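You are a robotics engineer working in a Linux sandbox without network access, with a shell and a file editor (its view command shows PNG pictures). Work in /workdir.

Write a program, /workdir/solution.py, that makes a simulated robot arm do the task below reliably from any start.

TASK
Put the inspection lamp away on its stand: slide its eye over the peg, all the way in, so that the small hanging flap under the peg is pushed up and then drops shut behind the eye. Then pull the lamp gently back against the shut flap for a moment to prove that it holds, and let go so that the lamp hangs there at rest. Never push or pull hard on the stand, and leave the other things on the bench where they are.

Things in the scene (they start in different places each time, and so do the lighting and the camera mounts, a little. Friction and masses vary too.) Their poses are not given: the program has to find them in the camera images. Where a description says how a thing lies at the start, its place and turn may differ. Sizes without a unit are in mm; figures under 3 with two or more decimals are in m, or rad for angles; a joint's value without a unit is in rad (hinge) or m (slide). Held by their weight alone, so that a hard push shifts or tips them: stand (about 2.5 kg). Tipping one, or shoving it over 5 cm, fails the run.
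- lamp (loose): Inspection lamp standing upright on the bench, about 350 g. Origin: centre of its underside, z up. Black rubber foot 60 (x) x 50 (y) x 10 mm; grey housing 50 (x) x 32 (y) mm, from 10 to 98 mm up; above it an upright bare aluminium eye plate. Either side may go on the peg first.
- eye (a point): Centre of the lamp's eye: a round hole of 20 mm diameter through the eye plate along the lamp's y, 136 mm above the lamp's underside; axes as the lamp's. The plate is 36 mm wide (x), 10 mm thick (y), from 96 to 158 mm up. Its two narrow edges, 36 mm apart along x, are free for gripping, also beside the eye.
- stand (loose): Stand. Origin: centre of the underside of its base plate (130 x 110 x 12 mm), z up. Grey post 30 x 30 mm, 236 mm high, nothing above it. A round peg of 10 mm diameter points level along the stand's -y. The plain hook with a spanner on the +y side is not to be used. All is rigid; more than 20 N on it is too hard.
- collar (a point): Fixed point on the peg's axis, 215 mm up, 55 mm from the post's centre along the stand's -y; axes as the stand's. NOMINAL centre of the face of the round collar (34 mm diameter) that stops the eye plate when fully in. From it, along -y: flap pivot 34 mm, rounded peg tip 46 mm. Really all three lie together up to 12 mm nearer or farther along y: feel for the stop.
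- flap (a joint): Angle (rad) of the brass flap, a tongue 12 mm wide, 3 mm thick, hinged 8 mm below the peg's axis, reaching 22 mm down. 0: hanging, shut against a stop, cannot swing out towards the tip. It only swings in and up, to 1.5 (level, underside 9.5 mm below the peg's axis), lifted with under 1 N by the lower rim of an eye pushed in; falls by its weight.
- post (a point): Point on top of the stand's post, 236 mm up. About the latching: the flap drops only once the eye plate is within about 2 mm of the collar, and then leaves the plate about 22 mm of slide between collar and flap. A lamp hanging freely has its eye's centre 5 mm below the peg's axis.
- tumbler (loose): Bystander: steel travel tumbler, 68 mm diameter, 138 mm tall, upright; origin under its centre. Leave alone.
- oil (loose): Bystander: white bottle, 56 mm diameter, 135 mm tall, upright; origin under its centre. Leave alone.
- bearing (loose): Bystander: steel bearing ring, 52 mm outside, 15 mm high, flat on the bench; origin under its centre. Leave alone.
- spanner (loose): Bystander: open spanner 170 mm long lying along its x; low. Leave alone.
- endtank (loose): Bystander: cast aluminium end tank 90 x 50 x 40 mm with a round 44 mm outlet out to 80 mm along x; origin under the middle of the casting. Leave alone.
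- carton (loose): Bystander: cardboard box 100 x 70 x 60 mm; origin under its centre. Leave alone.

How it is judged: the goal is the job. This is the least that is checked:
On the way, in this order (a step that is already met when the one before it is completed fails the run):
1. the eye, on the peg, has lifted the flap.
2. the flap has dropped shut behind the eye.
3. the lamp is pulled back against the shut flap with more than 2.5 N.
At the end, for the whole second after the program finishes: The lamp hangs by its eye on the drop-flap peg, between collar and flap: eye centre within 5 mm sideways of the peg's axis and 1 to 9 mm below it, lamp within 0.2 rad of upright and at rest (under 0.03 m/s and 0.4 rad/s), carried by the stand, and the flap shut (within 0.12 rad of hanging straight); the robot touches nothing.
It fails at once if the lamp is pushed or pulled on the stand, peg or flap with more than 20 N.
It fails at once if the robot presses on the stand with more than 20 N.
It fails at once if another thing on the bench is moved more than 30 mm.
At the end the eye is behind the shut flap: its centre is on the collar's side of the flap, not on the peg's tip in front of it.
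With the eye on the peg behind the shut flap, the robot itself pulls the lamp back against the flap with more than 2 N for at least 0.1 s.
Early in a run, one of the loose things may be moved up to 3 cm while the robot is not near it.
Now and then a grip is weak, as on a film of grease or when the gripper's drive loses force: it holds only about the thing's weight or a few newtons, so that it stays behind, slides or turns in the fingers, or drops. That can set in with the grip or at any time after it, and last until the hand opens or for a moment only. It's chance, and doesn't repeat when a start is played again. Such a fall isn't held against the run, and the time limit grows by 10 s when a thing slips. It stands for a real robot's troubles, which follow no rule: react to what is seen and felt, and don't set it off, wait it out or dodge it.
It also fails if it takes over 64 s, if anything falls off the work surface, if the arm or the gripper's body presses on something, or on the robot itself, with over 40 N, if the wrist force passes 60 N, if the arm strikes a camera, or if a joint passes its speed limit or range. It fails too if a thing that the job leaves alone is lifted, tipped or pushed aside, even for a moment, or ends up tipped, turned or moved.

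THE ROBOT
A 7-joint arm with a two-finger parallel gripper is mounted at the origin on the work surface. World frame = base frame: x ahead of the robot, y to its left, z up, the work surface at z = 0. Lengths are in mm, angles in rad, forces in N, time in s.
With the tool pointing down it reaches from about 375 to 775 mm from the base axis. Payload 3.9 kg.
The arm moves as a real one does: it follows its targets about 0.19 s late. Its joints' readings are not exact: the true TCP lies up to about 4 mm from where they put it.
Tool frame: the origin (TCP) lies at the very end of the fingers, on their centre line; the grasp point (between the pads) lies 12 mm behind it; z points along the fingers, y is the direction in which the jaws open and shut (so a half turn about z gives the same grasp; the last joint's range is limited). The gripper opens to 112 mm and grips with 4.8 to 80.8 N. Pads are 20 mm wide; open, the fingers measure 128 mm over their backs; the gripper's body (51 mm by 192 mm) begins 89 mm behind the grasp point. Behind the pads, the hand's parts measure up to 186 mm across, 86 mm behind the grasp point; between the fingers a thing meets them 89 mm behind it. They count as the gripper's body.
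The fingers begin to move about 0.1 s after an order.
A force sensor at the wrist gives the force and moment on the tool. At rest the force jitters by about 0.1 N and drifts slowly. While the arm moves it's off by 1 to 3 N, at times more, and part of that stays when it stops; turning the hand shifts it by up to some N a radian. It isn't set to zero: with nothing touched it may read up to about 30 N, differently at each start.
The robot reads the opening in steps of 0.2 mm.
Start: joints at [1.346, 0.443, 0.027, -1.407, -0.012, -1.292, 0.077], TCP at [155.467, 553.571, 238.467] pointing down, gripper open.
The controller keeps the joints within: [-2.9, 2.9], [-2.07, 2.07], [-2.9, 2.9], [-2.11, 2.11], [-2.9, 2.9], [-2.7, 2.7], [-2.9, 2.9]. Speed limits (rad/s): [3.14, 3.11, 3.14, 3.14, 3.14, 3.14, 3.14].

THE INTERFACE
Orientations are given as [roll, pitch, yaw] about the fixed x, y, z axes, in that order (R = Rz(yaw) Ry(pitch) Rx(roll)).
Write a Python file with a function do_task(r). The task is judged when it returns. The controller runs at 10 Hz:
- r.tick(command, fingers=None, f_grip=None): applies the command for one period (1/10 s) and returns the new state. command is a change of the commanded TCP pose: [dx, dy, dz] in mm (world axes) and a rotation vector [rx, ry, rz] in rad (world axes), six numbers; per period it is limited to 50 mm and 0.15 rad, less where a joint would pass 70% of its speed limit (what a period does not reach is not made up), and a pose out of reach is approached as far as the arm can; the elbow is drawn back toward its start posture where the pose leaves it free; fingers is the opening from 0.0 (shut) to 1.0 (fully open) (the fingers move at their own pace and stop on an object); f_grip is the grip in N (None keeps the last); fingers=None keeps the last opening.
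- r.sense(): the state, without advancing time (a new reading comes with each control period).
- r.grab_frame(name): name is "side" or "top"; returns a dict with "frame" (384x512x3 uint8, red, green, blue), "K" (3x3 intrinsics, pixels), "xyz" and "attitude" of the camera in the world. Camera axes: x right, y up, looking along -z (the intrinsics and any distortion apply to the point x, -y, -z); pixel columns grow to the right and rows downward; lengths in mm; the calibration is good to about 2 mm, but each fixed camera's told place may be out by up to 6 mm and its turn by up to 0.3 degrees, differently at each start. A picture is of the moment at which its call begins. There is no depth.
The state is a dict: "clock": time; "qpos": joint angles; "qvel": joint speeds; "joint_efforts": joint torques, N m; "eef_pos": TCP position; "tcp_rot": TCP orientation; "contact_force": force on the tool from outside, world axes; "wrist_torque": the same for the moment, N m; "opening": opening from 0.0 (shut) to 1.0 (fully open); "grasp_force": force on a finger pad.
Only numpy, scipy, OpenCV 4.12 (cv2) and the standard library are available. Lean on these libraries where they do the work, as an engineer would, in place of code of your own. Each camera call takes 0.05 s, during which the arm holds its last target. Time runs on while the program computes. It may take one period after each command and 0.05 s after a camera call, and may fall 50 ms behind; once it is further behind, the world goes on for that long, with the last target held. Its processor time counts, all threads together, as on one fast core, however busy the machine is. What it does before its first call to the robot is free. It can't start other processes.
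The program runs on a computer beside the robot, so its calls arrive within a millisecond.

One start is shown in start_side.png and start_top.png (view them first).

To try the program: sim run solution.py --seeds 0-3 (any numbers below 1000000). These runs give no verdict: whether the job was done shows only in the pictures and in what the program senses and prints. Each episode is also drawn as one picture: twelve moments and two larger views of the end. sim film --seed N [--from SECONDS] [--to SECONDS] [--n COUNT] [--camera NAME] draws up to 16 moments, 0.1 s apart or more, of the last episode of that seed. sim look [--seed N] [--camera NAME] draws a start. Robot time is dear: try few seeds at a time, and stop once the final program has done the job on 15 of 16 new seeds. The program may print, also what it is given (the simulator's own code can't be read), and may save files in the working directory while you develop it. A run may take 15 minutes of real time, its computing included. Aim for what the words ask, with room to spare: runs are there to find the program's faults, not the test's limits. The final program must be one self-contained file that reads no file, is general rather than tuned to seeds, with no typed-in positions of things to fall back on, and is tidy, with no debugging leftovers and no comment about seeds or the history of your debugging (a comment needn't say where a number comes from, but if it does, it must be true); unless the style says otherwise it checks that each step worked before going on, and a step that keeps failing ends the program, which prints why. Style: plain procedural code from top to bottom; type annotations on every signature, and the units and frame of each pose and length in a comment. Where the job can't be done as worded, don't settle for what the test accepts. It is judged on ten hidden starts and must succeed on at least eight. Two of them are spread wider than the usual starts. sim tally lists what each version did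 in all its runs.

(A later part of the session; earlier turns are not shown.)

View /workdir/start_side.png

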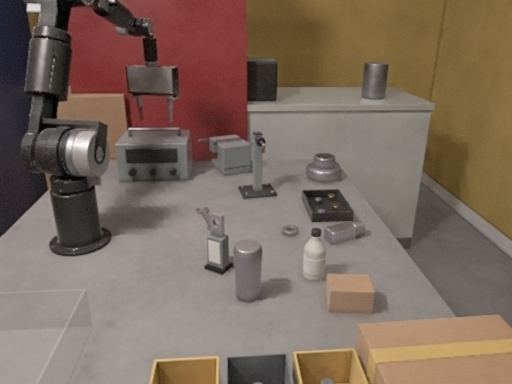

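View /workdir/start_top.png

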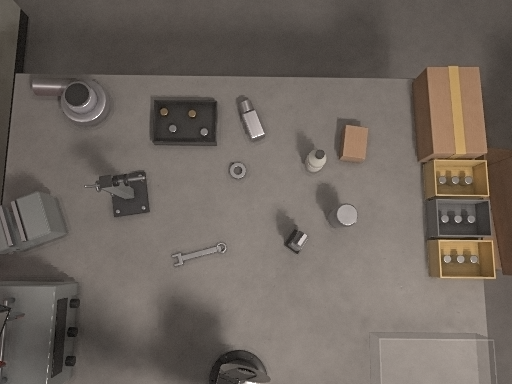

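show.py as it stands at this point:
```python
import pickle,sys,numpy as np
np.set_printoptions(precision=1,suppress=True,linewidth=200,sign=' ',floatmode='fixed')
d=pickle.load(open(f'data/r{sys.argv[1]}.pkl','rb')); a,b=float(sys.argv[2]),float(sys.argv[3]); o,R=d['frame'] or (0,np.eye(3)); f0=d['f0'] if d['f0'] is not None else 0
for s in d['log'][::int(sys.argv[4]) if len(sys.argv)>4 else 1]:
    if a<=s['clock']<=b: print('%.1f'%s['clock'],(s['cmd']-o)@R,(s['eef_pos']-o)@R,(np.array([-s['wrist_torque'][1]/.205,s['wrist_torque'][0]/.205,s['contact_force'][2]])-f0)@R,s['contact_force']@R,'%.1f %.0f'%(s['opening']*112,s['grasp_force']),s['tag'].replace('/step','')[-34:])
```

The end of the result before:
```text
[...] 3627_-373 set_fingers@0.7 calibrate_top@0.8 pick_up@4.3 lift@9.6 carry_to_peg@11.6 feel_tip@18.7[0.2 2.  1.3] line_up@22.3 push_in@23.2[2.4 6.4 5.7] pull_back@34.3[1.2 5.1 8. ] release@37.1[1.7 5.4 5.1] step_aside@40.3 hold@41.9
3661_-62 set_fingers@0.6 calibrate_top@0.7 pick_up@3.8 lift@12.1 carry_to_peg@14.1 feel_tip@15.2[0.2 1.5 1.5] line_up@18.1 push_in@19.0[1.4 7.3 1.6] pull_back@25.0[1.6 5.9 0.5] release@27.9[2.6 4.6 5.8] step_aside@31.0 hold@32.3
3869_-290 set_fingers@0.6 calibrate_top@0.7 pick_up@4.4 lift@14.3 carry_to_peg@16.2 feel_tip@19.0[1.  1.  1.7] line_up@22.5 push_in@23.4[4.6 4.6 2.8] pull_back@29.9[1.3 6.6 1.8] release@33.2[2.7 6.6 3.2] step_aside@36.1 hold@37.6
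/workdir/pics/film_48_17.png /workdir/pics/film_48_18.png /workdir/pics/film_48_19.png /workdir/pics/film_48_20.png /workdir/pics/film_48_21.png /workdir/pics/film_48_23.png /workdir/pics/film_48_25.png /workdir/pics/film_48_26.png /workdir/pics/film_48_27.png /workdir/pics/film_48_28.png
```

```bash
cd /workdir; cat > t11.py <<'E'
import pickle,cv2,numpy as np
T=[]
for k,i in(('3597_-344',0),('3597_-344',1),('3772_-24',0),('3772_-24',1),('3887_-299',0),('3887_-299',6),('3887_-299',7),('3875_-53',4),('3875_-53',5)):
    n,s,f=pickle.load(open(f'data/r{k}.pkl','rb'))['shots'][i];T.append(f['frame'][:,:,::-1])
cv2.imwrite('pics/z.png',np.vstack([np.hstack(T[k:k+3]) for k in range(0,9,3)]))
E
python3 t11.py; grep -A14 "seed 26" last.txt | head -20; python3 show.py 3627_-373 23.8 34.5 2
```

View /workdir/pics/z.png

View /workdir/pics/film_48_26.png

```text
seed 26: stopped at 64.00 s: out of time (64.0 s, 0.57 s of it while the program computed)
  peaks (forces smoothed over 0.04 s; joint_speed as a share of its limit): {'wrist_N': 15.25, 'joint_speed': 0.33}
  printed:
      hand 0.52 [0.66 3.25]
      found 0.43 [ 567. -312.    0.] [0. 0. 1.]
      hand 0.43 [-1.86  0.57]
    The lamp has been moved: looking again.
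      found 0.42 [ 538. -309.    0.] [0. 0. 1.]
      hand 0.45 [-1.75  0.88]
      lamp [ 537.6 -308.7    0. ] [ 549.9 -308.5   -1.7] yaws 1.84 1.71
      hand 0.39 [-1.52  0.81]
      inhand [0.32 0.36 0.31 0.22 0.09 0.09 0.11 0.11 0.09] [-0.1   0.14] op 35.5 f 60
      hand 0.39 [-0.81  0.45]
      inhand [0.34 0.34 0.26 0.12 0.08 0.09 0.1  0.11 0.11] [ 0.4  -0.85] op 35.5 f 60
      stand [485.2 224.    0. ] [490.5 229.2 -10.3] 0.14 62.0
--
seed 26 drawn, picture: /workdir/pics/film_48_26.png
seed 27 drawn, picture: /workdir/pics/film_48_27.png
seed 28 drawn, picture: /workdir/pics/film_48_28.png
12 run
24.0 [-0.0 -1.9 -4.1] [ 0.2 -3.6 -4.0] [ 0.0 -0.0 -0.1] [-1.2 -5.2 -3.1] 35.5 60 put_away/push_in/glide
24.2 [ 0.0 -0.1 -4.1] [ 0.1 -1.5 -4.3] [-0.0 -0.0  0.1] [-1.4 -5.4 -3.0] 35.5 60 put_away/push_in/glide
24.4 [ 0.0  1.7 -4.1] [ 0.1  0.1 -4.4] [ 0.0 -1.8  0.5] [-1.7 -7.0 -2.5] 35.5 60 put_away/push_in/glide
24.6 [ 0.0  2.8 -4.1] [ 0.1  0.5 -4.5] [ 0.2 -5.7  1.8] [ -1.1 -11.8  -1.3] 35.5 60 put_away/push_in/glide
24.8 [-0.0  1.9 -3.8] [ 0.1  0.6 -4.4] [ 0.6 -6.2  1.5] [ -0.6 -12.2  -1.5] 35.5 60 put_away/push_in/glide
25.0 [ 0.5  1.1 -3.5] [ 0.0  0.5 -4.4] [ 0.9 -4.9  0.8] [ -0.3 -10.8  -2.2] 35.5 60 put_away/push_in/glide
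25.2 [ 1.2  0.9 -3.5] [-0.0  0.4 -4.4] [ 0.9 -4.6  0.8] [ -0.2 -10.4  -2.2] 35.5 60 put_away/push_in/glide
25.4 [ 1.2  0.9 -3.5] [ 0.2  0.7 -4.2] [-1.2 -4.8 -1.4] [ -2.5 -10.4  -4.4] 35.5 60 put_away/push_in/glide
25.6 [-0.4  0.6 -3.7] [ 0.4  0.6 -4.0] [-0.8 -5.0 -0.6] [ -2.1 -10.8  -3.6] 35.5 60 put_away/push_in/glide
25.8 [-0.8  0.5 -3.7] [ 0.3  0.5 -4.0] [ 0.7 -4.1 -1.1] [-0.5 -9.8 -4.2] 35.5 60 put_away/push_in/glide
26.0 [ 0.8  0.8 -3.7] [ 0.2  0.5 -4.0] [ 0.6 -4.3 -0.6] [ -0.5 -10.0  -3.6] 35.5 60 put_away/push_in/glide
26.2 [ 1.4  0.6 -3.7] [ 0.2  0.8 -3.9] [ 0.6 -5.7 -0.1] [ -0.8 -11.3  -3.2] 35.5 60 put_away/push_in/glide
26.4 [ 0.6  0.1 -3.7] [ 0.4  0.8 -3.7] [-0.3 -5.1 -1.0] [ -1.7 -10.6  -4.1] 35.5 60 put_away/push_in/glide
26.6 [ 0.6 -0.3 -3.7] [ 0.4  0.7 -3.7] [ 0.4 -3.7 -0.8] [-1.1 -9.2 -3.8] 35.5 60 put_away/push_in/glide
26.8 [ 0.6  0.4 -3.7] [ 0.3  0.6 -3.6] [-0.3 -3.4 -0.7] [-1.6 -9.1 -3.8] 35.5 60 put_away/push_in/glide
27.0 [ 0.6  1.2 -3.7] [ 0.6  0.8 -3.1] [-0.5 -3.6 -0.2] [-2.1 -9.3 -3.3] 35.5 60 put_away/push_in/glide
27.2 [-0.7  1.4 -3.7] [ 0.5  1.0 -3.0] [-0.4 -5.1 -0.4] [ -1.4 -10.7  -3.4] 35.5 60 put_away/push_in/glide
27.4 [-0.7  1.1 -3.7] [ 0.5  1.0 -3.0] [-0.0 -4.8 -0.1] [ -1.2 -10.5  -3.1] 35.5 60 put_away/push_in/glide
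27.6 [-0.7  1.0 -3.7] [ 0.5  1.0 -3.0] [-0.1 -4.6 -0.2] [ -1.0 -10.1  -3.2] 35.5 60 put_away/push_in/glide
27.8 [-0.7  1.1 -3.7] [ 0.4  1.3 -2.4] [ 1.3 -3.9  0.8] [ 0.1 -9.8 -2.3] 35.5 60 put_away/push_in/glide
28.0 [ 0.1  1.7 -2.9] [ 0.0  1.8 -2.2] [-1.5 -3.1  5.0] [-2.8 -8.9  2.0] 35.5 60 put_away/push_in/glide
28.2 [-0.2  2.3 -1.6] [ 0.1  2.0 -2.2] [-1.1 -5.2  4.7] [ -2.7 -10.8   1.7] 35.5 60 put_away/push_in/glide
28.4 [-0.2  2.2 -1.6] [ 0.1  2.1 -2.1] [-0.5 -4.6  5.5] [ -2.0 -10.1   2.5] 35.5 60 put_away/push_in/glide
28.6 [-0.2  2.1 -1.5] [ 0.1  2.1 -2.1] [ 0.3 -4.8  4.8] [ -1.3 -10.4   1.7] 35.5 60 put_away/push_in/glide
28.8 [-0.2  1.8 -1.3] [ 0.1  2.1 -1.9] [-0.2 -4.6  2.8] [ -1.6 -10.2  -0.2] 35.5 60 put_away/push_in/glide
29.0 [ 0.0  1.8 -1.0] [-0.1  2.2 -1.8] [ 2.1 -4.3  2.7] [ 0.9 -9.8 -0.3] 35.5 60 put_away/push_in/glide
29.2 [ 0.2  1.9 -0.8] [-0.3  2.2 -1.6] [ 1.7 -3.9  1.8] [ 0.5 -9.0 -1.2] 35.5 60 put_away/push_in/glide
29.4 [ 0.3  2.7 -0.8] [-0.7  2.5 -0.8] [-0.7 -1.9  1.2] [-1.9 -7.3 -1.9] 35.5 60 put_away/push_in/glide
29.6 [-0.6  4.3  0.0] [-0.1  3.5 -0.4] [ 0.6 -2.9  2.6] [-1.0 -8.7 -0.4] 35.5 60 put_away/push_in/glide
29.8 [-0.6  5.7  0.2] [ 0.2  5.6  0.7] [ 0.1  0.0  0.5] [-1.5 -5.9 -2.5] 35.5 60 put_away/push_in/glide
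30.0 [-0.6  7.5  0.2] [ 0.5  7.0  1.2] [ 0.0 -0.1  0.1] [-1.3 -5.7 -2.9] 35.5 60 put_away/push_in/glide
30.2 [-0.6  9.3  0.2] [ 0.7  8.6  1.6] [ 0.0 -0.1 -0.2] [-1.3 -5.6 -3.3] 35.5 60 put_away/push_in/glide
30.4 [-0.6 11.1  0.2] [  0.1  10.4   1.3] [ 0.1 -0.3  0.0] [-1.1 -5.7 -3.0] 35.5 60 put_away/push_in/glide
30.6 [-0.6 12.9  0.2] [-0.4 12.0  1.0] [ 0.3 -0.3  0.2] [-0.9 -5.7 -2.8] 35.5 60 put_away/push_in/glide
30.8 [-0.6 14.7  0.2] [-0.8 13.4  0.9] [ 0.3 -0.7 -0.3] [-0.6 -6.0 -3.3] 35.5 60 put_away/push_in/glide
31.0 [-0.6 16.5  0.2] [-1.0 15.2  0.8] [ 0.4 -0.8  0.1] [-1.1 -6.3 -3.0] 35.5 60 put_away/push_in/glide
31.2 [-0.6 18.8  0.2] [-0.7 17.1  0.8] [ 0.2 -0.7 -0.3] [-1.3 -5.8 -3.3] 35.5 60 put_away/push_in/glide
31.4 [-0.6 21.6  0.2] [-0.5 19.1  0.9] [ 0.3 -0.6 -0.0] [-1.3 -5.4 -3.1] 35.5 60 put_away/push_in/glide
31.6 [-0.6 24.4  0.2] [-0.5 21.9  0.9] [ 0.3 -0.5 -0.1] [-0.9 -5.7 -3.2] 35.5 60 put_away/push_in/glide
31.8 [-0.6 27.2  0.2] [-0.5 24.6  0.9] [ 0.2 -0.4 -0.7] [-1.1 -5.5 -3.7] 35.5 60 put_away/push_in/glide
32.0 [-0.6 30.0  0.2] [-0.5 27.4  0.9] [ 0.2 -0.3 -0.5] [-1.7 -5.8 -3.5] 35.5 60 put_away/push_in/glide
32.2 [-0.6 32.8  0.2] [-0.5 30.2  0.9] [ 0.2 -0.2 -0.4] [-1.2 -6.1 -3.4] 35.5 60 put_away/push_in/glide
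32.4 [-0.6 35.6  0.2] [-0.5 33.0  0.9] [ 0.2 -0.3 -0.2] [-1.1 -6.2 -3.2] 35.5 60 put_away/push_in/glide
32.6 [-0.6 38.4  0.2] [-0.5 35.7  0.9] [ 0.1 -0.2  0.1] [-1.2 -5.7 -3.0] 35.5 60 put_away/push_in/glide
32.8 [-0.6 41.2  0.2] [-0.5 38.5  0.9] [ 0.1 -0.2 -0.1] [-1.0 -5.9 -3.1] 35.5 60 put_away/push_in/glide
33.0 [-0.6 43.2  0.2] [-0.4 40.9  1.0] [ 0.1 -0.1 -0.0] [-1.3 -5.6 -3.1] 35.5 60 put_away/push_in/glide
33.2 [-0.6 44.2  0.2] [-0.4 42.8  0.9] [-0.1 -0.1 -0.3] [-1.2 -5.5 -3.3] 35.5 60 put_away/push_in/glide
33.4 [-0.6 44.9  0.2] [-0.4 44.0  1.0] [ 0.0 -0.0 -0.1] [-1.4 -5.6 -3.1] 35.5 60 put_away/push_in/glide
33.6 [-0.6 45.6  0.2] [-0.4 44.8  0.9] [-0.0  0.0 -0.0] [-1.3 -5.7 -3.1] 35.5 60 put_away/push_in/glide
33.8 [-0.6 46.3  0.2] [-0.4 45.4  0.9] [ 0.0 -2.5  0.2] [-1.2 -8.2 -2.8] 35.5 60 put_away/push_in/glide
34.0 [-0.6 45.7  0.2] [-0.4 45.4  0.9] [ 0.1 -4.1  0.3] [-1.2 -9.8 -2.8] 35.5 60 put_away/push_in/hold
34.2 [-0.6 45.7  0.2] [-0.4 45.4  0.9] [-0.8 -4.1  0.3] [-2.0 -9.8 -2.7] 35.5 60 put_away/push_in/hold
34.4 [-1.4 42.0  1.0] [-0.4 45.4  0.9] [-0.5 -4.3  0.3] [-1.8 -9.8 -2.7] 35.5 60 put_away/pull_back/glide
```

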